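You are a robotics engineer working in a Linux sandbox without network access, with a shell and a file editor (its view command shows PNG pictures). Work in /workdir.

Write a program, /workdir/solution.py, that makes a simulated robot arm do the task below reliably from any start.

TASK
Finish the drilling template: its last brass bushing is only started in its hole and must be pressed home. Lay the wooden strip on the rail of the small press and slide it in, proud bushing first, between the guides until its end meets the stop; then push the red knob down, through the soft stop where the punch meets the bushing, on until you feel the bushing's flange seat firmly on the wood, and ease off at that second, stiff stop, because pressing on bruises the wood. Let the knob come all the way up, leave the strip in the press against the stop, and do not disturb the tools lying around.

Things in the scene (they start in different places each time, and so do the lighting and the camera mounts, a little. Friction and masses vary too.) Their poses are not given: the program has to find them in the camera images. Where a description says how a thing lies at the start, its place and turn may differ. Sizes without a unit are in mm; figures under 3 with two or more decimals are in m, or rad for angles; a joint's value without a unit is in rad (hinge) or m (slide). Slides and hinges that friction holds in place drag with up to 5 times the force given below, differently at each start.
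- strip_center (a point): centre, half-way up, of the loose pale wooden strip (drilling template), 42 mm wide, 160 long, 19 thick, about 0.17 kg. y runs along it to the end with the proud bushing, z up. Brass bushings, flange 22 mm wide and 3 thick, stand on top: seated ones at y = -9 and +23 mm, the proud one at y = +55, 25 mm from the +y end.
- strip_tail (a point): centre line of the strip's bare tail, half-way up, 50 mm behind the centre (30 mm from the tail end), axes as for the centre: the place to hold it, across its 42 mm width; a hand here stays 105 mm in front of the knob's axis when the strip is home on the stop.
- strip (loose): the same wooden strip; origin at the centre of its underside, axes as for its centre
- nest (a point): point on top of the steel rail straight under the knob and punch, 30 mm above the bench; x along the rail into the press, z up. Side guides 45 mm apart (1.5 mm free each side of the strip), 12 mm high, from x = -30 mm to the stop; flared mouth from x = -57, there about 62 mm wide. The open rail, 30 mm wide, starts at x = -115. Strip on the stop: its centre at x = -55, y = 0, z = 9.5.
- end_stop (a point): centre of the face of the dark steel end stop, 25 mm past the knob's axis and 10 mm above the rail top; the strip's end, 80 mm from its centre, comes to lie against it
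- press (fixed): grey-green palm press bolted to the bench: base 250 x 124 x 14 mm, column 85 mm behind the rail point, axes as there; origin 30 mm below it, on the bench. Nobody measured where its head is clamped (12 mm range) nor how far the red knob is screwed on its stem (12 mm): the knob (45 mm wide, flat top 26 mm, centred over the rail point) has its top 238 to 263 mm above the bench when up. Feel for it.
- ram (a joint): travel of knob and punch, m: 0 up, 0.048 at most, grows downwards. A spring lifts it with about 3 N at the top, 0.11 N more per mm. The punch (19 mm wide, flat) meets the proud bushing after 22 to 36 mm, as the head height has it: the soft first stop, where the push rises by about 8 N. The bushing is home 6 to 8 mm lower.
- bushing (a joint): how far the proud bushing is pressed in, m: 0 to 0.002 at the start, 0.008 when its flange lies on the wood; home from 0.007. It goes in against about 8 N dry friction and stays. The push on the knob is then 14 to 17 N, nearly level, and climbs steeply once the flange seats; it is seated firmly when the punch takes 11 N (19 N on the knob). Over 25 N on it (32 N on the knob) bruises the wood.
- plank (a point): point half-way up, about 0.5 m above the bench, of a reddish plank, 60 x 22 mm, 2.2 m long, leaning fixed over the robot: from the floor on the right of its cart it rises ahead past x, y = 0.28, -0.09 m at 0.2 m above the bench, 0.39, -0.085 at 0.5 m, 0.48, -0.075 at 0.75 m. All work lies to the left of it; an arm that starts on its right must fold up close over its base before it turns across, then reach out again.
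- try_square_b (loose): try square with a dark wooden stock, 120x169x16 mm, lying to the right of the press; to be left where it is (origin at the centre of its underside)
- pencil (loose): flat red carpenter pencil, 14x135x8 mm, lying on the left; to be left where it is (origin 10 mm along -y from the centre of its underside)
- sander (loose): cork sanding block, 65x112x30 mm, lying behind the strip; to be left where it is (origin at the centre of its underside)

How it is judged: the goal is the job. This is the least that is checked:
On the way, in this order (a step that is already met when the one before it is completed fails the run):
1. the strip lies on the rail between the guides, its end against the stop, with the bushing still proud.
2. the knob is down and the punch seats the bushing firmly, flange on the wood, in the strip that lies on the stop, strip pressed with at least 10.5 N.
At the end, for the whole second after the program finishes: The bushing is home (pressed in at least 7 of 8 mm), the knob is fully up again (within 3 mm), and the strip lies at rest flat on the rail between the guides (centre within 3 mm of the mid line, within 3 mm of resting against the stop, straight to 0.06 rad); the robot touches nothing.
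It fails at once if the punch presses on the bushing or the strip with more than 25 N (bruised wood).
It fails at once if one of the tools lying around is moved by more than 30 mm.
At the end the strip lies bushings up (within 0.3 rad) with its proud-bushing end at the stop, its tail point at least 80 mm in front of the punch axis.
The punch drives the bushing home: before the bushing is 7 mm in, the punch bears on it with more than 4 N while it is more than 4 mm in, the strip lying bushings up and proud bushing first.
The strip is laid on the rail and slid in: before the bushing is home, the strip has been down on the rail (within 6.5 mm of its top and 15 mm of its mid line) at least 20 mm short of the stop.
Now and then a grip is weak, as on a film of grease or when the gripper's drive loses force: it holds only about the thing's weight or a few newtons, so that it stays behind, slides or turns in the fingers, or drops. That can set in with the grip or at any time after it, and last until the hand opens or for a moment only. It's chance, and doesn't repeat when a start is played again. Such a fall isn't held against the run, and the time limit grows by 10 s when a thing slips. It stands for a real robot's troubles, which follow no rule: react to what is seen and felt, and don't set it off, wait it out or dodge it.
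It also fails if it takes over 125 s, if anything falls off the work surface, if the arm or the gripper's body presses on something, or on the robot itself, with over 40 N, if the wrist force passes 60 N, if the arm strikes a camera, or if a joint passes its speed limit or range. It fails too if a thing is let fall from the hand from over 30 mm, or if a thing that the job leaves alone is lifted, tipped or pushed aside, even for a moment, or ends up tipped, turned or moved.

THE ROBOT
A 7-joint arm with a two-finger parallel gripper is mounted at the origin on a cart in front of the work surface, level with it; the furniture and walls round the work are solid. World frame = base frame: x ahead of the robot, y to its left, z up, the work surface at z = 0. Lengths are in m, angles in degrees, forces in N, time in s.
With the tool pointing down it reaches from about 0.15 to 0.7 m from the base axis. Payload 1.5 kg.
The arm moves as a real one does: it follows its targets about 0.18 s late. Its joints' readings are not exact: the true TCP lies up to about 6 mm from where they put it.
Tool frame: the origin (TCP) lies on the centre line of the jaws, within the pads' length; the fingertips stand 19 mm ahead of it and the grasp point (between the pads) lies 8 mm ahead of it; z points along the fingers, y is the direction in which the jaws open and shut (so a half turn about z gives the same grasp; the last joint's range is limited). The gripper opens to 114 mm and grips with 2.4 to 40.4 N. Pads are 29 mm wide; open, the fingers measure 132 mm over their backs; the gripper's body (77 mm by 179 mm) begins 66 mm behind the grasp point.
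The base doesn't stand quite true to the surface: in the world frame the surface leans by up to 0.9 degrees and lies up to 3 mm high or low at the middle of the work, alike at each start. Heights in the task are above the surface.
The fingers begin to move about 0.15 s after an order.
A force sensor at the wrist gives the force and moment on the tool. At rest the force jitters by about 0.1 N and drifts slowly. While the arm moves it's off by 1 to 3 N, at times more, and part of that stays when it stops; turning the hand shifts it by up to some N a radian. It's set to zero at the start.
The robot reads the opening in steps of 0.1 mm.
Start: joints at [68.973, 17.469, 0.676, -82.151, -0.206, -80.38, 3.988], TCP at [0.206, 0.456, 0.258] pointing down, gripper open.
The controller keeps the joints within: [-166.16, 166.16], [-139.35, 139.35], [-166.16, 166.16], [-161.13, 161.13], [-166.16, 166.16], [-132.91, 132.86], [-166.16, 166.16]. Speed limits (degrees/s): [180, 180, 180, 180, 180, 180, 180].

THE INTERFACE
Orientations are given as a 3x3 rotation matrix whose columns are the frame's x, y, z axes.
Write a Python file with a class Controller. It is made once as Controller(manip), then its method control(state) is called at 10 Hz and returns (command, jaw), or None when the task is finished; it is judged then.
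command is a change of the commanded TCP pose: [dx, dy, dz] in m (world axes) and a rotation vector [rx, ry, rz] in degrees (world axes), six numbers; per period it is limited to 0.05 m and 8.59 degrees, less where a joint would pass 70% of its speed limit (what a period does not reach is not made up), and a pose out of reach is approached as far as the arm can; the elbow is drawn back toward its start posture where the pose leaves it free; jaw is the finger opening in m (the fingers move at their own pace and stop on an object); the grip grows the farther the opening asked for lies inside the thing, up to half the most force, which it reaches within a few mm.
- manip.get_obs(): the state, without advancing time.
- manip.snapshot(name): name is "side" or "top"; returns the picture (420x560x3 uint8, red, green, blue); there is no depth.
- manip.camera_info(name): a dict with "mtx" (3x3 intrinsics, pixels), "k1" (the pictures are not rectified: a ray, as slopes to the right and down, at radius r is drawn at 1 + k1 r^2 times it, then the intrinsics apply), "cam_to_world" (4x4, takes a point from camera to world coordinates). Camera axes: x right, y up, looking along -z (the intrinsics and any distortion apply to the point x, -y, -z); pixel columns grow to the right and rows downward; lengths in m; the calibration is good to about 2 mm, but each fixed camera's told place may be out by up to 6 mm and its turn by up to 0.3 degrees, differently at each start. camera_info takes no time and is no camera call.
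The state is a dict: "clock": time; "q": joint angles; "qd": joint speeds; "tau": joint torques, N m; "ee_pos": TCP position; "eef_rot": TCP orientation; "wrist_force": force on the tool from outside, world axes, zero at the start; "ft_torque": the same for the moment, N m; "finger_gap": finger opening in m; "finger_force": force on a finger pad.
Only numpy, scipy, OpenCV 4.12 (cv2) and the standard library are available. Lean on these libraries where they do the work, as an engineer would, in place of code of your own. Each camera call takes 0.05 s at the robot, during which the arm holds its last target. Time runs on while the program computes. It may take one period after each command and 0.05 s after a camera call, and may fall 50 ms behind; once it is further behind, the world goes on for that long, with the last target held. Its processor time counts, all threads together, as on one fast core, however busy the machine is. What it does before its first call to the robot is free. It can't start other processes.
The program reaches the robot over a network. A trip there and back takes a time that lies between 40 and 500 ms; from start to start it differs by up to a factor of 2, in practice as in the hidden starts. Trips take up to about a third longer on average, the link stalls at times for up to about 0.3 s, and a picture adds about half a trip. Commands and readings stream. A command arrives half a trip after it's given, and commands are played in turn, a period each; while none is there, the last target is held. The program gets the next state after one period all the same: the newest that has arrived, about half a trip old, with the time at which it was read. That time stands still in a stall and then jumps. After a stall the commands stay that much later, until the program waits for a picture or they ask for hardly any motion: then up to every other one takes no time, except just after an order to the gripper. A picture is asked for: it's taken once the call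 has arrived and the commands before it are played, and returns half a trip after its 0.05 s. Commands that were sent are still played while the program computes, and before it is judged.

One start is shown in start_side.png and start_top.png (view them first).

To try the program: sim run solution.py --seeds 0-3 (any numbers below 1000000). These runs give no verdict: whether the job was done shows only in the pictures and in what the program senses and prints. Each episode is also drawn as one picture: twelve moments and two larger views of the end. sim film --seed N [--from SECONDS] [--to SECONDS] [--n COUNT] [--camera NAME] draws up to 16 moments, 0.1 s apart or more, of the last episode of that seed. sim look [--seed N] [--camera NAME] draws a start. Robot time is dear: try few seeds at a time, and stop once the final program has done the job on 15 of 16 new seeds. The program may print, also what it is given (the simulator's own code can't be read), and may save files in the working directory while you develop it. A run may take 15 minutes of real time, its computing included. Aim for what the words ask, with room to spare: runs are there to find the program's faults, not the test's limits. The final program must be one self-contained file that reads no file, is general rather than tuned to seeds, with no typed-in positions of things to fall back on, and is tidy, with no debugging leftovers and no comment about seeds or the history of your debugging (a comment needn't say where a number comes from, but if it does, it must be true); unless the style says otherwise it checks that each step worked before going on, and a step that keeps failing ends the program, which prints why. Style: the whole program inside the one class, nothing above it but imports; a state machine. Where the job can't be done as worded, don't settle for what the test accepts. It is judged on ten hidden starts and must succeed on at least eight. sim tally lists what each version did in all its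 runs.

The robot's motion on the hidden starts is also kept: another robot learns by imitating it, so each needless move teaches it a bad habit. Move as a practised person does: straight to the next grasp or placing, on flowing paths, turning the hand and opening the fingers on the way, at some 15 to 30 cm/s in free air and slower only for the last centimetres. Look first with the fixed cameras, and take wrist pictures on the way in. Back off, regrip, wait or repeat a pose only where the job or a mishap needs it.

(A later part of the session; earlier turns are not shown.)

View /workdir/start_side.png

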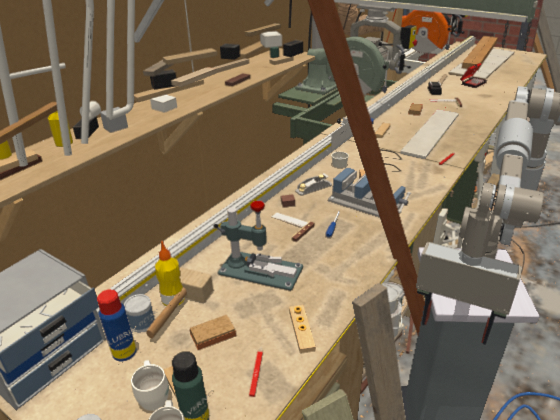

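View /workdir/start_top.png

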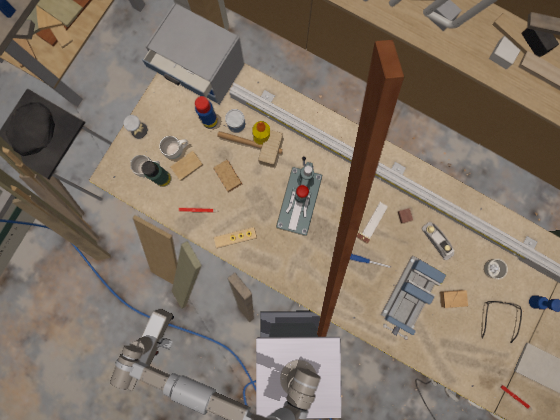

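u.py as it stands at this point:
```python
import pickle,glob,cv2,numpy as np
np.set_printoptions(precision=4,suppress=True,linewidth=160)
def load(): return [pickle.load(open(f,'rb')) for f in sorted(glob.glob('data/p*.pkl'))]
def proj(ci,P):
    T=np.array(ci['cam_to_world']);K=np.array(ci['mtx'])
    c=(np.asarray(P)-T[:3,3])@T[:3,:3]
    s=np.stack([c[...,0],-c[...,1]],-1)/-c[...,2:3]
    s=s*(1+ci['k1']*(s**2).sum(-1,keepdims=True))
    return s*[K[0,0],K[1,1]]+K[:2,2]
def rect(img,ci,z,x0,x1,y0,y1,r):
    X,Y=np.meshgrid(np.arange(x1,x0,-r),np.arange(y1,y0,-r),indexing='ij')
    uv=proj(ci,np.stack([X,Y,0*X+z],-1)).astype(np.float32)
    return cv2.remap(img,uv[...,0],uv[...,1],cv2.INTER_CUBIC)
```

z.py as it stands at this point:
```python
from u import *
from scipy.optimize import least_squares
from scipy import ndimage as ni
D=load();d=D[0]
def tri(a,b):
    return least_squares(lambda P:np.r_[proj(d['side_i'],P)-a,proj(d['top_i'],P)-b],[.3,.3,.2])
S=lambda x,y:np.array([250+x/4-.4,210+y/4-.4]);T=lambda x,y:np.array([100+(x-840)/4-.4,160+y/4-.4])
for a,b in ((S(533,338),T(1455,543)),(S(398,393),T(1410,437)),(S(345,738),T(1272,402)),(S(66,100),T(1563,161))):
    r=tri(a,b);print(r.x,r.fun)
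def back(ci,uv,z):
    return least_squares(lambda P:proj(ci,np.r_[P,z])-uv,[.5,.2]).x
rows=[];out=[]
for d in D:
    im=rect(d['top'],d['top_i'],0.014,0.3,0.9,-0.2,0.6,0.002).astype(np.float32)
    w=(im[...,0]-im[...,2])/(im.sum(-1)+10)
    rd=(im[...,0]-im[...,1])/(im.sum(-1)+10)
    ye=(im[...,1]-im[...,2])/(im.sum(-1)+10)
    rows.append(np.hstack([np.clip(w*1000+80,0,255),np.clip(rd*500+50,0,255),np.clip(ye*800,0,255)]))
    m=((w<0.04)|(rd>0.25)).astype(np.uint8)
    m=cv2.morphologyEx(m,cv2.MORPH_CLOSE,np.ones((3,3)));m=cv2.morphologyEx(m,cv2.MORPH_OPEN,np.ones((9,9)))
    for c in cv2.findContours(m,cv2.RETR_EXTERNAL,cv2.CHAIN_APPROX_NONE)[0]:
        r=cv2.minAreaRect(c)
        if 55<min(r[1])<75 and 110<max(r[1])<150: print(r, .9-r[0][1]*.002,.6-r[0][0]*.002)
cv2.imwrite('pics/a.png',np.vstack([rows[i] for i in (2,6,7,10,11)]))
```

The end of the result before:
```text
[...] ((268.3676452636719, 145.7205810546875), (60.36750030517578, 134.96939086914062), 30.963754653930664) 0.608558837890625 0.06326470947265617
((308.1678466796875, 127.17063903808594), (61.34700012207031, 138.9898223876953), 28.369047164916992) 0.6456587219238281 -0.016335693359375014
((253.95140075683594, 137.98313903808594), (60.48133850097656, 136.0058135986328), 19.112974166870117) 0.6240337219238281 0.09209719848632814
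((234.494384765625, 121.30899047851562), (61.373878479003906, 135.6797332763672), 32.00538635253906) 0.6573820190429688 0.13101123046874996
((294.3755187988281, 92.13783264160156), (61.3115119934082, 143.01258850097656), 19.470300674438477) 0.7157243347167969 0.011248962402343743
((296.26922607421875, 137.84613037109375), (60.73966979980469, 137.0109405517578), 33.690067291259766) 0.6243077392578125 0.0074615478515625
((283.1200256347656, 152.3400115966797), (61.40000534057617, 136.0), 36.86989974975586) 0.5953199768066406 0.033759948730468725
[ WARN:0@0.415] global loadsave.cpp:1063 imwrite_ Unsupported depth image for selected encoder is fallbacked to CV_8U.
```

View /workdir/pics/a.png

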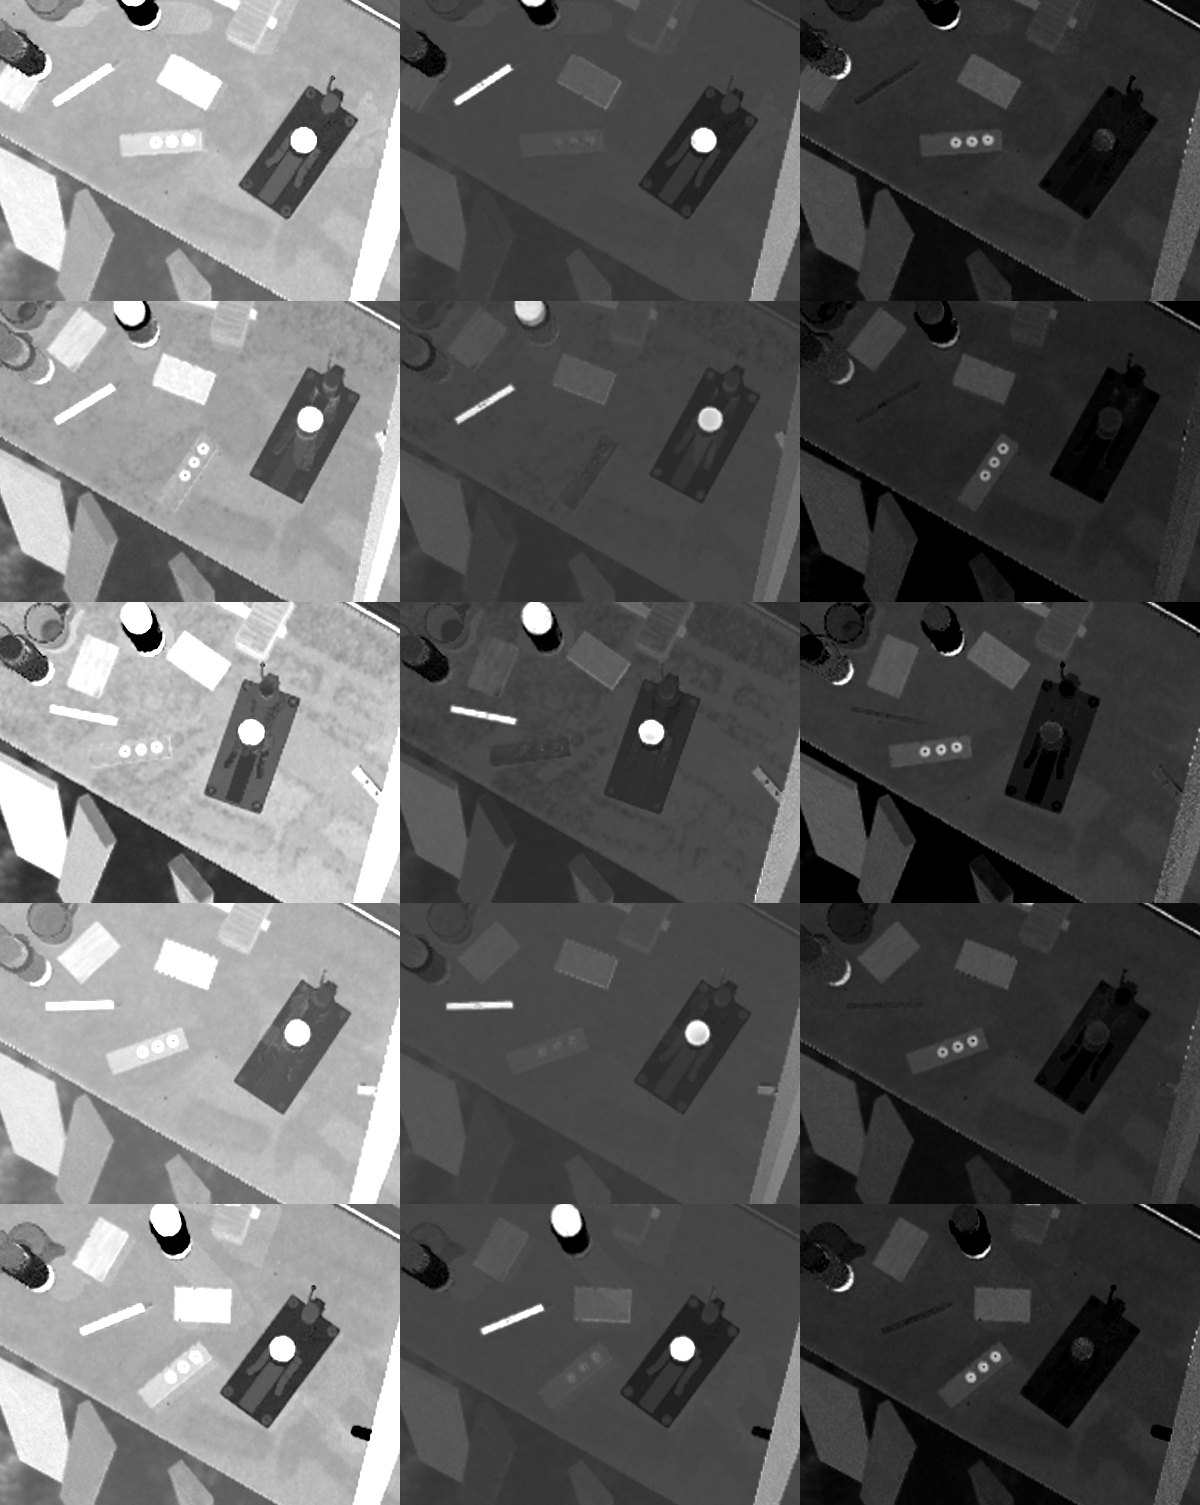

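```bash
cd /workdir; cat > z.py <<'E'
from u import *
from scipy.optimize import least_squares
from scipy import ndimage as ni
D=load()
def back(ci,uv,z):
    return least_squares(lambda P:proj(ci,np.r_[P,z])-uv,[.5,.2]).x
def view(im,ci,O,ex,ey,w,h,r=0.0005):
    a,b=np.meshgrid(np.arange(-w,w+1e-9,r),np.arange(-h,h+1e-9,r))
    uv=proj(ci,O+a[...,None]*ex+b[...,None]*ey).astype(np.float32)
    return cv2.remap(im,uv[...,0],uv[...,1],cv2.INTER_CUBIC)
A=[];B=[];G1=[];G2=[];G3=[]
for d in D:
    im=rect(d['top'],d['top_i'],0.014,0.3,0.9,-0.2,0.6,0.001).astype(np.float32)
    w=(im[...,0]-im[...,2])/(im.sum(-1)+10)
    rd=(im[...,0]-im[...,1])/(im.sum(-1)+10)
    m=((w<0.04)|(rd>0.25)).astype(np.uint8)
    m=cv2.morphologyEx(m,cv2.MORPH_CLOSE,np.ones((5,5)));m=cv2.morphologyEx(m,cv2.MORPH_OPEN,np.ones((15,15)))
    for c in cv2.findContours(m,cv2.RETR_EXTERNAL,cv2.CHAIN_APPROX_NONE)[0]:
        r=cv2.minAreaRect(c)
        if 110<min(r[1])<150 and 220<max(r[1])<300: rr=r;cc=c
    yaw=-np.radians(rr[2]);ex=np.array([np.cos(yaw),np.sin(yaw),0]);ey=np.array([-ex[1],ex[0],0])
    c=np.array([.9-rr[0][1]*.001,.6-rr[0][0]*.001,0.014])-ex*(max(rr[1])/2000-.125)
    mm=np.zeros(m.shape,np.uint8);cv2.drawContours(mm,[cc],0,1,-1)
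    k=np.argwhere((rd>.25)&(mm>0)).mean(0)
    kp=back(d['top_i'],proj(d['top_i'],[.9-k[0]*.001,.6-k[1]*.001,.014]),0.243)
    print((kp-c[:2])@ex[:2],(kp-c[:2])@ey[:2])
    A.append(view(d['top'],d['top_i'],c,ex,ey,.15,.08,.00025));B.append(view(d['top'],d['top_i'],c+[0,0,.016],ex,ey,.15,.08,.00025))
cv2.imwrite('pics/a.png',np.vstack([np.mean(A,0),np.mean(B,0)])[...,::-1].astype(np.uint8))
E
python3 z.py
```

View /workdir/pics/a.png

```text
-0.0022533698284628386 0.0009671702384761536
-0.0009362525917892205 0.001215758890655193
-0.002403035120317188 0.0006573052156643133
-0.0021847722726604066 0.0023832187796982806
-0.0018060294417939317 0.0020973051325799846
-0.002341072330056482 0.001909275279454592
-0.001226263301055618 0.001684000587232057
-0.0034398663627352583 0.0010591641013737384
-0.004708638260086344 -0.0003362553955585708
-0.00013300651602872072 0.0013204815482256718
-0.0019503991712593362 0.0007624604695925594
-0.002527625718585576 0.0013858015015342589
```

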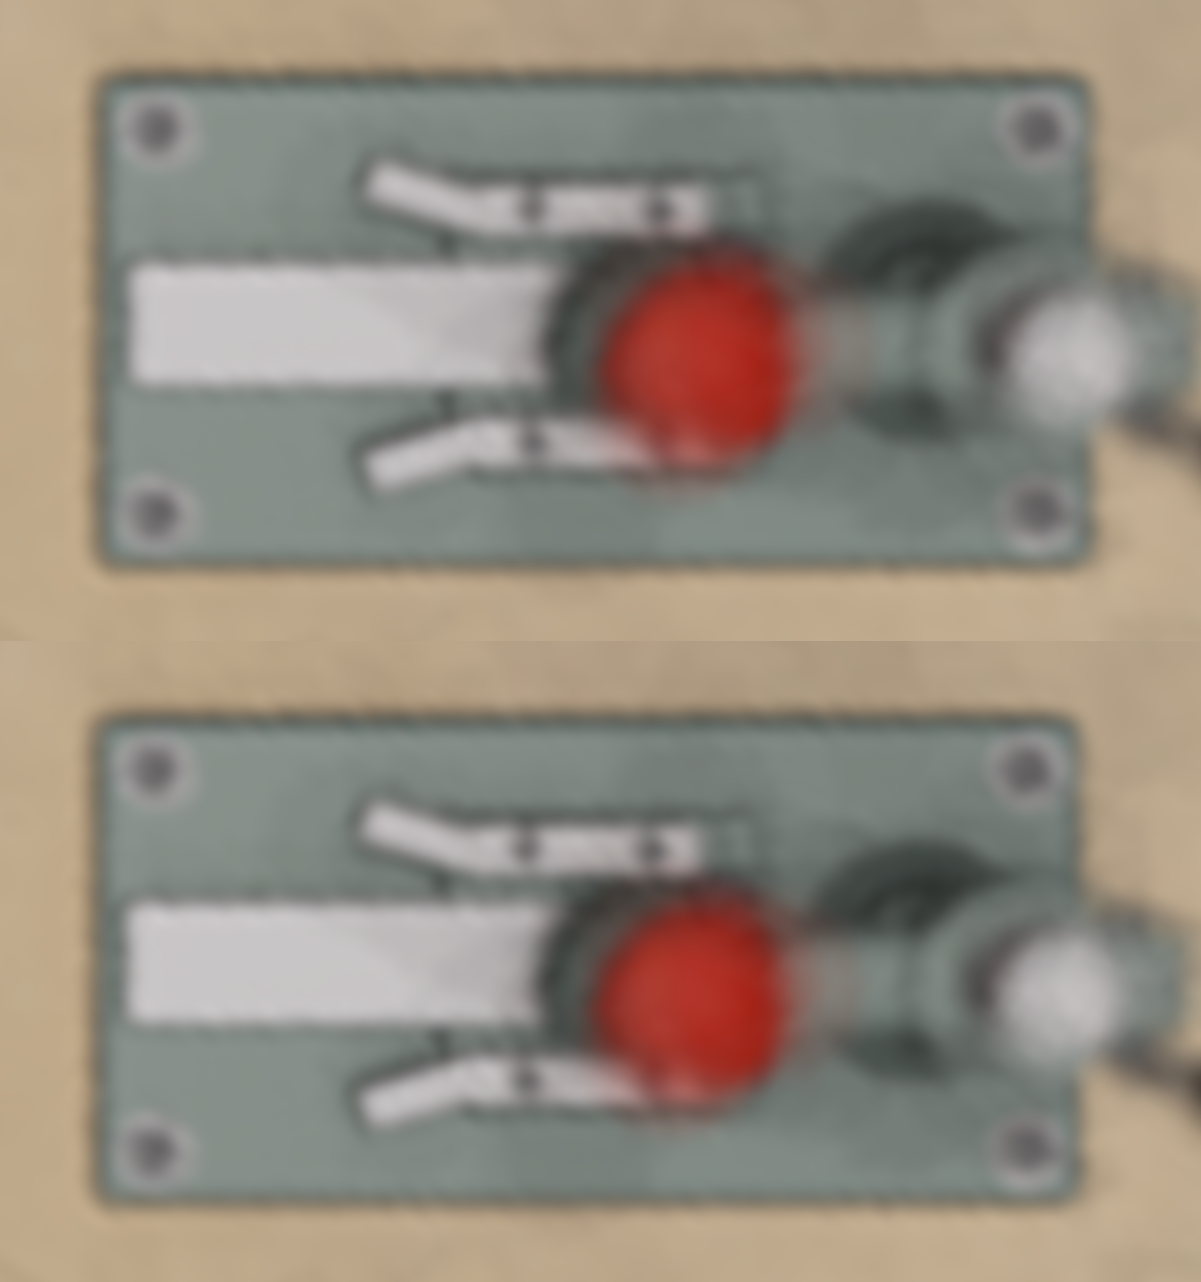

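```bash
cd /workdir; cat > vis.py <<'E'
import cv2
import numpy as np
from scipy import ndimage
from scipy.optimize import least_squares
from scipy.spatial.transform import Rotation


class Controller:
    # Boxes are (low corner, high corner) in the frame of their body, in m.
    PALM = ((-0.021, -0.0895, -0.163), (0.021, 0.0895, -0.072))
    BASE = ((-0.125, -0.062, -0.030), (0.125, 0.062, -0.016))
    RAIL = ((-0.115, -0.015, 0.0), (-0.055, 0.015, 0.0))
    WOOD = ((-0.080, -0.021, 0.0), (0.080, 0.021, 0.019))
    BUSHINGS = np.array([[-0.009, 0, 0.022], [0.023, 0, 0.022], [0.055, 0, 0.029]])
    AREA = ((0.25, -0.25), (0.85, 0.65))

    # ------------------------------------------------------------ geometry

    @staticmethod
    def pose(position, yaw=0.0, pitch=0.0):
        T = np.eye(4)
        T[:3, :3] = Rotation.from_euler("ZY", [yaw, pitch]).as_matrix()
        T[:3, 3] = position
        return T

    @staticmethod
    def place(T, points):
        return np.asarray(points) @ T[:3, :3].T + T[:3, 3]

    @staticmethod
    def nudge(T, change):
        """T moved by a translation and a rotation vector, both in its own axes."""
        D = np.eye(4)
        D[:3, :3] = cv2.Rodrigues(np.asarray(change[3:], float))[0]
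        D[:3, 3] = change[:3]
        return T @ D

    def project(self, name, points, T=None):
        T = self.frames[name] if T is None else T
        info = self.lenses[name]
        c = (np.asarray(points) - T[:3, 3]) @ T[:3, :3]
        s = c[..., :2] * (1, -1) / -c[..., 2:]
        s = s * (1 + info["k1"] * (s * s).sum(-1, keepdims=True))
        K = np.asarray(info["mtx"])
        return s * (K[0, 0], K[1, 1]) + K[:2, 2]

    def on_plane(self, name, pixels, z):
        """World points at height z that are seen at the given pixels."""
        info, T = self.lenses[name], self.frames[name]
        s = cv2.undistortPoints(np.reshape(pixels, (-1, 1, 2)).astype(float), np.asarray(info["mtx"], float),
                                np.array([info["k1"], 0, 0, 0]))[:, 0]
        rays = np.c_[s[:, 0], -s[:, 1], -np.ones(len(s))] @ T[:3, :3].T
        return T[:3, 3] + rays * (z - T[2, 3]) / rays[:, 2:]

    # ---------------------------------------------------------- perception

    def store_picture(self, name, picture):
        """Keep the picture as colour ratios, which shadows and lighting change little."""
        r, g, b = cv2.split(picture.astype(np.float32))
        total = r + g + b + 10
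        self.views[name] = {"light": np.log(total), "warm": (r - b) / total, "red": (r - g) / total,
                            "yellow": (g - b) / total,
                            "brass": (g - b) / cv2.GaussianBlur(total, (0, 0), 3)}

    def plan_view(self, name, feature, z, low, high, step):
        """A feature resampled on the plane at height z, and the world point of each cell."""
        x, y = np.meshgrid(np.arange(low[0], high[0], step), np.arange(low[1], high[1], step), indexing="ij")
        points = np.stack([x, y, np.full_like(x, z)], -1)
        pixels = self.project(name, points).astype(np.float32)
        return cv2.remap(self.views[name][feature], pixels, None, cv2.INTER_CUBIC), points

    def sample(self, name, feature, pixels):
        return ndimage.map_coordinates(self.views[name][feature], [pixels[..., 1], pixels[..., 0]],
                                       order=1, mode="nearest")

    def box_edges(self, name, T, box, inner):
        """Short pieces (start, end) of the outline of a box, with its inner visible edges if asked."""
        box = np.array(box)
        eye = self.place(np.linalg.inv(T), self.frames[name][:3, 3])
        facing = np.array([eye < box[0], eye > box[1]])
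        pieces = []
        for along, a, b in ((0, 1, 2), (1, 2, 0), (2, 0, 1)):
            length = box[1, along] - box[0, along] - 0.008
            for i, j in np.ndindex(2, 2):
                faces = int(facing[i, a]) + int(facing[j, b])
                if length > 0.015 and (faces == 1 or inner and faces == 2):
                    ends = np.zeros((max(2, round(length / 0.025) + 1), 3))
                    ends[:, along] = box[0, along] + 0.004 + np.linspace(0, length, len(ends))
                    ends[:, a], ends[:, b] = box[i, a], box[j, b]
                    pieces += zip(ends[:-1], ends[1:])
        return np.array(pieces)

    def match_edges(self, name, body, T, box, feature, sign, floor, reach):
        """Sightings of a box's edges, looked for within reach pixels of where pose T puts them.

        sign: +1 if the feature is higher outside the box, -1 if inside, 0 if either.
        A sighting is (camera, body, point on the body, image direction, coordinate along it, sigma).
        """
        pieces = self.box_edges(name, T, box, inner=sign == 0)
        points = pieces[:, :1] + np.linspace(0, 1, 9)[:, None] * (pieces[:, 1:] - pieces[:, :1])
        pixels = self.project(name, self.place(T, points))
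        normals = (pixels[:, -1] - pixels[:, 0])[:, ::-1] * (1, -1)
        normals /= np.linalg.norm(normals, axis=1, keepdims=True)
        centre = self.project(name, self.place(T, np.mean(box, 0)))
        normals *= np.sign(((pixels[:, 4] - centre) * normals).sum(1))[:, None]
        step = 0.1
        offsets = np.arange(-1.5 * reach - 4, 1.5 * reach + 4, step)
        profiles = self.sample(name, feature, pixels[:, None] + offsets[:, None, None] * normals[:, None, None])
        slopes = ndimage.gaussian_filter1d(profiles.mean(2), 0.6 / step, order=1) / step
        slopes = slopes * sign if sign else np.abs(slopes)
        grid = np.arange(-reach, reach + 0.1, 0.5)
        shifts = np.stack(np.meshgrid(grid, grid), -1).reshape(-1, 2)
        cells = np.rint((shifts @ normals.T - offsets[0]) / step).astype(int)
        best = np.tanh(slopes / (4 * floor))[np.arange(len(pieces)), cells].sum(1).argmax()
        sightings = []
        for k, cell in enumerate(cells[best]):
            window = slopes[k, cell - 14:cell + 15]
            peak = window.argmax()
            if 0 < peak < len(window) - 1 and window[peak] > floor:
                seen = pixels[k, 4] @ normals[k] + offsets[cell - 14 + peak]
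                sightings.append((name, body, points[k, 4], normals[k], seen, 0.35))
        return sightings

    @staticmethod
    def spot(name, body, point, pixel, sigma):
        return [(name, body, np.asarray(point), axis, pixel @ axis, sigma) for axis in np.eye(2)]

    def adjust(self, sightings, priors):
        """Frames that best explain the sightings; priors maps a frame's name to (pose, six sigmas)."""
        groups = {}
        for name, body, *rest in sightings:
            groups.setdefault((name, body), []).append(rest)
        groups = {key: [np.array(column) for column in zip(*rows)] for key, rows in groups.items()}

        def frames(x):
            return {key: self.nudge(T, change * sigmas)
                    for (key, (T, sigmas)), change in zip(priors.items(), x.reshape(-1, 6))}

        def misfit(x):
            F = {**self.frames, **frames(x)}
            errors = np.concatenate([
                ((self.project(name, self.place(F[body], points), F[name]) * normals).sum(1) - seen) / sigmas
                for (name, body), (points, normals, seen, sigmas) in groups.items()])
            return np.r_[errors / (1 + errors ** 2 / 4) ** 0.25, x]

        r = least_squares(misfit, np.zeros(6 * len(priors)), xtol=1e-3, ftol=1e-3, max_nfev=20)
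        self.dbg = (groups, r.fun, r.x)
        return frames(r.x)

    def find_knobs(self, name):
        """Pixels of the round, red things that have the knob's size at the knob's height."""
        red = self.views[name]["red"]
        labels, count = ndimage.label(ndimage.binary_opening(red > 0.24, np.ones((3, 3))))
        found = []
        for k, part in enumerate(ndimage.find_objects(labels), 1):
            height, width = labels[part].shape
            if 7 <= height <= 22 and 9 <= width <= 22:
                row, column = ndimage.center_of_mass(labels[part] == k)
                found.append((part[1].start + column, part[0].start + row))
        return np.array(found).reshape(-1, 2)

    def find_press(self):
        """Rough pose of the nest: a red knob above a cool rectangle that has the rail at one end."""
        yaws = np.radians(np.arange(0, 360, 2))
        outline = np.array([(x, y) for x in np.linspace(-1, 1, 9) for y in (-1, 1)] + [(-1, -.5), (-1, 0), (-1, .5)])
        rail = np.array([(x, 0.0) for x in np.linspace(-0.105, -0.06, 5)])
        best = (0.0, None, None)
        knobs = self.find_knobs("top")
        for pixel in knobs:
            centre = self.on_plane("top", pixel, 0.243)[0]

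            def read(feature, points):
                xy = (points @ (1, 1j)) * np.exp(1j * yaws)[:, None] + centre[:2] @ (1, 1j)
                world = np.stack([xy.real, xy.imag, np.full(xy.shape, 0.02)], -1)
                return self.sample("top", feature, self.project("top", world))

            rim = read("warm", outline * (0.134, 0.071)) - read("warm", outline * (0.116, 0.053))
            shine = read("light", rail) - (read("light", rail + (0, 0.024)) + read("light", rail - (0, 0.024))) / 2
            rim = ndimage.uniform_filter1d(np.clip(rim, -0.1, 0.1).mean(1), 3, mode="wrap")
            score = rim * (1 + 0.5 * np.tanh(4 * shine.mean(1)))
            if score.max() > best[0]:
                best = (score.max(), self.pose((*centre[:2], 0.03), yaws[score.argmax()]), pixel)
        self.ps = best[0]
        return best[1:] if best[0] > 0.06 else (None, None)

    def find_bushings(self, name, z, low, high):
        """Pixels and scores of the brass rings seen within a region of the plane at height z."""
        step = 0.0015
        view, points = self.plan_view(name, "brass", z, low, high, step)
        radius = np.hypot(*np.mgrid[-12:13, -12:13]) * step
        ring = cv2.GaussianBlur(np.float32((radius < 0.011) * 1.0 - (radius < 0.0045) * 1.4), (0, 0), 1.3)
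        ring -= ring.mean()
        match = np.pad(cv2.matchTemplate(view, ring, cv2.TM_CCOEFF_NORMED), 12)
        strength = cv2.filter2D(view, -1, ring / (ring * ring).sum())
        peaks = np.argwhere((match == ndimage.maximum_filter(match, 11)) & (match > 0.5) & (strength > 0.025))
        pixels = []
        for i, j in peaks:
            weight = np.maximum(match[i - 2:i + 3, j - 2:j + 3] - 0.8 * match[i, j], 0)
            pixels.append(self.project(name, np.tensordot(weight / weight.sum(), points[i - 2:i + 3, j - 2:j + 3], 2)))
        self.bs = (match[tuple(peaks.T)], strength[tuple(peaks.T)])
        return np.array(pixels).reshape(-1, 2)
E
cat > z.py <<'E'
from u import *
import vis,time
D=load();o=[]
for d in D:
    c=vis.Controller();c.views={};c.lenses={n:d[n+'_i'] for n in ('top','side')};c.frames={n:np.array(c.lenses[n]['cam_to_world']) for n in c.lenses}
    t=time.time()
    for n in c.lenses:c.store_picture(n,d[n])
    H=np.eye(4);H[:3,:3]=d['st']['eef_rot'];H[:3,3]=d['st']['ee_pos']
    S=[]
    for n in c.lenses:S+=c.match_edges(n,'hand',H,c.PALM,'light',0,0.05,9)
    pri={n:(c.frames[n],np.r_[[.004]*3,[.003]*3]) for n in c.lenses};pri['hand']=(H,np.r_[[.001]*3,[.003]*3])
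    c.frames.update(c.adjust(S,pri));print(len(S),c.dbg[2].round(1))
    P,k=c.find_press();print(P[:3,3],np.degrees(np.arctan2(P[1,0],P[0,0])),c.ps)
    for n in c.lenses:
        b=c.find_bushings(n,.024,*c.AREA);print(n,c.on_plane(n,b,.024)[:,:2].ravel().round(3),c.bs[0].round(2),c.bs[1].round(3))
    print(time.time()-t)
    ims=[]
    for n,(x0,y0,w) in (('side',(400,220,150)),('top',(115,290,75))):
        f=450//w;im=cv2.resize(d[n][y0:y0+w*2//3,x0:x0+w,::-1],None,fx=f,fy=f,interpolation=cv2.INTER_CUBIC).copy()
        for e in c.box_edges(n,H,c.PALM,True):
            a=((c.project(n,c.place(c.frames['hand'],e))-(x0,y0)+.5)*f-.5).round().astype(int);cv2.line(im,a[0],a[1],(0,255,0),1)
        for s in S:
            if s[0]==n:
                u=c.project(n,c.place(c.frames['hand'],s[2]));u=u+s[3]*(s[4]-u@s[3]);cv2.circle(im,((u-(x0,y0)+.5)*f-.5).round().astype(int),2,(0,0,255),-1)
        ims.append(im)
    o.append(np.hstack(ims))
cv2.imwrite('pics/a.png',np.vstack([np.hstack(o[i:i+2]) for i in range(0,12,2)]))
E
python3 z.py
```

View /workdir/pics/a.png

```text
41 [-0.  -0.8 -0.7 -0.6 -0.5 -0.3  0.   0.2  0.1 -0.3  0.1 -0.2  0.1  0.2 -0.1  0.3 -0.3 -0.5]
[0.6267 0.0942 0.03  ] -37.99999999999999 0.14333744
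top [0.574 0.27  0.577 0.302 0.58  0.333 0.604 0.621 0.763 0.048] [0.97 0.97 0.97 0.51 0.5 ] [0.122 0.118 0.124 0.043 0.036]
side [ 0.574  0.279  0.576  0.317  0.575  0.412  0.579  0.348  0.593  0.41   0.654 -0.088  0.665  0.059  0.677 -0.121  0.681 -0.016  0.741  0.542  0.765  0.288
  0.781  0.395] [0.94 0.95 0.51 0.94 0.53 0.59 0.53 0.53 0.53 0.51 0.52 0.52] [0.144 0.122 0.03  0.115 0.032 0.126 0.126 0.058 0.056 0.192 0.032 0.072]
0.12085461616516113
47 [ 0.6  0.3 -0.3  0.4 -0.8 -0.1 -0.3 -0.7  1.  -1.1 -0.1 -1.1 -0.2 -0.1 -0.1  0.4 -0.7 -0.7]
[0.6658 0.0551 0.03  ] -15.999999999999984 0.14584655
top [ 0.502  0.431  0.521 -0.148  0.605  0.623  0.627  0.218  0.643  0.19   0.661  0.162  0.708  0.056  0.785 -0.01   0.804  0.054] [0.51 0.57 0.51 0.91 0.87 0.88 0.56 0.5  0.57] [0.034 0.039 0.042 0.095 0.091 0.095 0.029 0.03  0.043]
side [ 0.298  0.528  0.506 -0.148  0.628  0.226  0.644  0.198  0.661  0.163  0.711  0.029  0.743 -0.067  0.755  0.56   0.762  0.275  0.766  0.561] [0.51 0.51 0.82 0.79 0.79 0.51 0.55 0.55 0.51 0.55] [0.049 0.049 0.07  0.072 0.127 0.072 0.061 0.335 0.039 0.344]
0.1018373966217041
46 [ 0.1 -0.6  0.1 -0.7 -0.4 -0.1  1.   0.6  0.4 -0.4 -0.7 -0.1  0.2  0.3  0.2  0.  -0.7 -0.4]
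[0.5894 0.0037 0.03  ] -36.000000000000014 0.14698166
top [ 0.283  0.445  0.289 -0.122  0.604  0.625  0.609  0.286  0.611  0.254  0.614  0.223  0.62  -0.012  0.813  0.095] [0.53 0.51 0.51 0.96 0.96 0.96 0.57 0.53] [0.03  0.025 0.041 0.119 0.123 0.129 0.026 0.025]
side [ 0.568 -0.148  0.607 -0.185  0.61   0.299  0.612  0.268  0.615  0.229  0.619 -0.076  0.636 -0.108  0.64  -0.037] [0.51 0.59 0.93 0.91 0.88 0.61 0.51 0.53] [0.048 0.145 0.131 0.123 0.132 0.071 0.047 0.14 ]
0.09008955955505371
53 [-0.7 -0.1 -0.7  0.1  0.6 -0.5 -0.1 -0.8  0.2 -1.5  0.2 -0.2 -0.3  0.1 -0.3 -0.4 -0.8 -0.2]
[0.5629 0.0133 0.03  ] -23.999999999999996 0.12938748
top [0.605 0.622 0.609 0.305 0.629 0.279 0.65  0.255 0.772 0.536] [0.53 0.88 0.83 0.87 0.51] [0.043 0.094 0.098 0.1   0.026]
side [ 0.577 -0.189  0.6   -0.214  0.61   0.314  0.616 -0.023  0.627 -0.115  0.63   0.288  0.65   0.256  0.729  0.293  0.76   0.44   0.76   0.563  0.764  0.295] [0.6  0.54 0.82 0.52 0.57 0.85 0.89 0.52 0.56 0.62 0.51] [0.099 0.056 0.096 0.065 0.064 0.097 0.11  0.046 0.066 0.319 0.034]
0.09244823455810547
51 [-0.   0.  -0.6  0.6 -0.3 -0.4  0.2 -0.3  1.2 -1.  -0.2 -0.4 -0.2  0.2 -0.1  0.5 -0.7 -0.3]
[0.6383 0.027  0.03  ] -36.000000000000014 0.13877411
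top [ 0.648  0.258  0.66   0.229  0.673  0.199  0.769 -0.019] [0.96 0.94 0.94 0.53] [0.12  0.118 0.124 0.037]
side [ 0.649  0.274  0.661  0.244  0.666 -0.168  0.674  0.208  0.679 -0.007  0.69  -0.198  0.69  -0.01   0.697 -0.095  0.742  0.555  0.749  0.459  0.779  0.293] [0.89 0.89 0.5  0.89 0.51 0.52 0.51 0.54 0.52 0.51 0.51] [0.1   0.097 0.069 0.115 0.053 0.06  0.053 0.06  0.19  0.065 0.04 ]
0.09234142303466797
51 [-0.2 -0.2  0.1 -0.2 -0.1  0.1 -0.2 -0.5  0.9 -1.5 -0.  -0.4 -0.3  0.1  0.  -0.  -0.6  0. ]
[0.5975 0.0716 0.03  ] 150.0 0.13298814
top [ 0.563 -0.216  0.601  0.623  0.604  0.308  0.608  0.277  0.612  0.246  0.821  0.107] [0.51 0.51 0.95 0.95 0.95 0.51] [0.04  0.058 0.122 0.115 0.122 0.029]
side [ 0.601 -0.217  0.607  0.323  0.607  0.387  0.611  0.292  0.617 -0.111  0.616  0.253  0.638 -0.139  0.651  0.036  0.743  0.479  0.765  0.565  0.766  0.274
  0.801  0.353] [0.52 0.94 0.55 0.95 0.57 0.93 0.54 0.5  0.56 0.6  0.52 0.65] [0.057 0.152 0.047 0.142 0.122 0.166 0.066 0.104 0.089 0.346 0.06  0.374]
0.09323716163635254
46 [-0.6  0.2  0.2 -0.3  0.1 -0.1  0.1  0.1 -0.3 -1.1  0.2 -0.3 -0.1  0.   0.  -0.5 -0.6  0.1]
[ 0.6328 -0.0045  0.03  ] -28.0 0.12992701
top [ 0.551  0.233  0.577  0.215  0.604  0.621  0.605  0.197  0.767 -0.037] [0.91 0.89 0.51 0.93 0.52] [0.093 0.093 0.045 0.104 0.032]
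side [ 0.551  0.243  0.578  0.225  0.583 -0.169  0.605  0.199  0.683 -0.044  0.764  0.563  0.82   0.344] [0.88 0.88 0.53 0.9  0.52 0.62 0.53] [0.097 0.096 0.034 0.13  0.084 0.361 0.356]
0.09067869186401367
47 [-0.3 -0.1  0.1 -0.1 -0.2 -0.2 -0.5 -1.4  1.4 -2.2  0.1 -0.7 -0.5  0.2 -0.1  0.  -0.5 -0.2]
[0.6101 0.098  0.03  ] 162.0 0.13598132
top [ 0.572 -0.231  0.6    0.35   0.604  0.318  0.609  0.287  0.751  0.092  0.806  0.08 ] [0.51 0.95 0.96 0.96 0.51 0.54] [0.034 0.108 0.113 0.114 0.046 0.03 ]
side [ 0.585  0.425  0.601  0.363  0.602  0.426  0.605  0.331  0.61   0.292  0.629 -0.082  0.655  0.075  0.679 -0.01   0.761  0.565  0.809  0.341  0.829  0.341] [0.5  0.86 0.51 0.84 0.86 0.54 0.53 0.56 0.66 0.5  0.55] [0.034 0.091 0.036 0.095 0.109 0.048 0.062 0.053 0.352 0.223 0.257]
0.0958092212677002
51 [ 0.4  1.6 -0.4  1.5 -0.6 -0.2  0.2 -0.4  0.2 -1.2 -0.  -0.9 -0.1 -0.3 -0.1  0.1 -1.  -0.2]
[0.6573 0.1348 0.03  ] -32.00000000000001 0.14141645
top [0.623 0.62  0.633 0.329 0.644 0.299 0.657 0.27  0.802 0.103 0.825 0.507] [0.53 0.94 0.97 0.95 0.51 0.51] [0.056 0.118 0.128 0.126 0.039 0.037]
side [ 0.603  0.408  0.616  0.346  0.627  0.315  0.635  0.078  0.639  0.279  0.671 -0.028  0.685  0.105  0.694 -0.058  0.694  0.044  0.756  0.453  0.788 -0.109] [0.54 0.96 0.95 0.5  0.92 0.62 0.52 0.55 0.53 0.59 0.5 ] [0.042 0.147 0.152 0.038 0.172 0.106 0.09  0.054 0.061 0.083 0.037]
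0.09177708625793457
49 [ 0.1 -0.9  0.3 -1.2 -0.5  0.4  0.4  0.6  0.8 -0.7 -0.2  0.   0.1  0.3  0.3 -0.2 -0.6  0.2]
[0.6902 0.016  0.03  ] -19.999999999999993 0.13986114
top [ 0.577 -0.213  0.6    0.621  0.603  0.238  0.605  0.206  0.609  0.175  0.711  0.009  0.826  0.102] [0.54 0.51 0.96 0.95 0.96 0.62 0.55] [0.034 0.048 0.113 0.115 0.121 0.059 0.027]
side [ 0.518 -0.171  0.588  0.319  0.604  0.256  0.606  0.32   0.607  0.225  0.611  0.186  0.726 -0.175  0.746 -0.001  0.752  0.449  0.761  0.568  0.768 -0.096
  0.777 -0.202  0.78   0.26   0.799  0.098] [0.53 0.52 0.89 0.52 0.89 0.88 0.58 0.54 0.53 0.58 0.59 0.53 0.5  0.51] [0.033 0.043 0.085 0.035 0.081 0.108 0.102 0.052 0.061 0.245 0.056 0.042 0.039 0.031]
0.09202933311462402
48 [ 0.1 -0.   0.3 -0.3 -0.6 -0.  -0.3 -0.1  0.5 -0.2 -0.  -0.9 -0.1 -0.   0.1  0.6  0.2 -0.7]
[0.6111 0.0132 0.03  ] -33.99999999999999 0.13294838
top [ 0.529 -0.147  0.6    0.311  0.604  0.625  0.61   0.281  0.622  0.251  0.743 -0.03 ] [0.51 0.97 0.53 0.96 0.96 0.56] [0.026 0.105 0.039 0.115 0.119 0.037]
side [ 0.592  0.387  0.594 -0.147  0.603  0.325  0.613  0.294  0.625  0.257  0.645 -0.07   0.654 -0.024  0.659 -0.224  0.664 -0.028  0.754  0.455  0.764  0.567] [0.5  0.51 0.88 0.86 0.89 0.51 0.52 0.52 0.53 0.59 0.61] [0.028 0.027 0.079 0.078 0.085 0.03  0.053 0.04  0.054 0.055 0.229]
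0.09322929382324219
50 [-0.4  0.8 -0.2  0.7 -0.4 -1.3  1.1 -1.3  0.5 -1.5 -0.8 -0.3 -0.3  0.2 -0.2  0.   0.3 -1. ]
[0.5914 0.0431 0.03  ] -36.000000000000014 0.14630924
top [0.561 0.259 0.581 0.233 0.602 0.209 0.626 0.039 0.684 0.153 0.724 0.152] [0.92 0.86 0.91 0.59 0.56 0.53] [0.117 0.11  0.128 0.032 0.051 0.028]
side [ 0.529 -0.197  0.564  0.275  0.584  0.25   0.605  0.219  0.616 -0.139  0.633  0.006  0.643 -0.059  0.644  0.004  0.687  0.166  0.766  0.422  0.766  0.566] [0.51 0.8  0.79 0.85 0.56 0.5  0.55 0.52 0.52 0.53 0.59] [0.03  0.094 0.084 0.113 0.103 0.113 0.042 0.114 0.049 0.063 0.39 ]
0.09270310401916504
```

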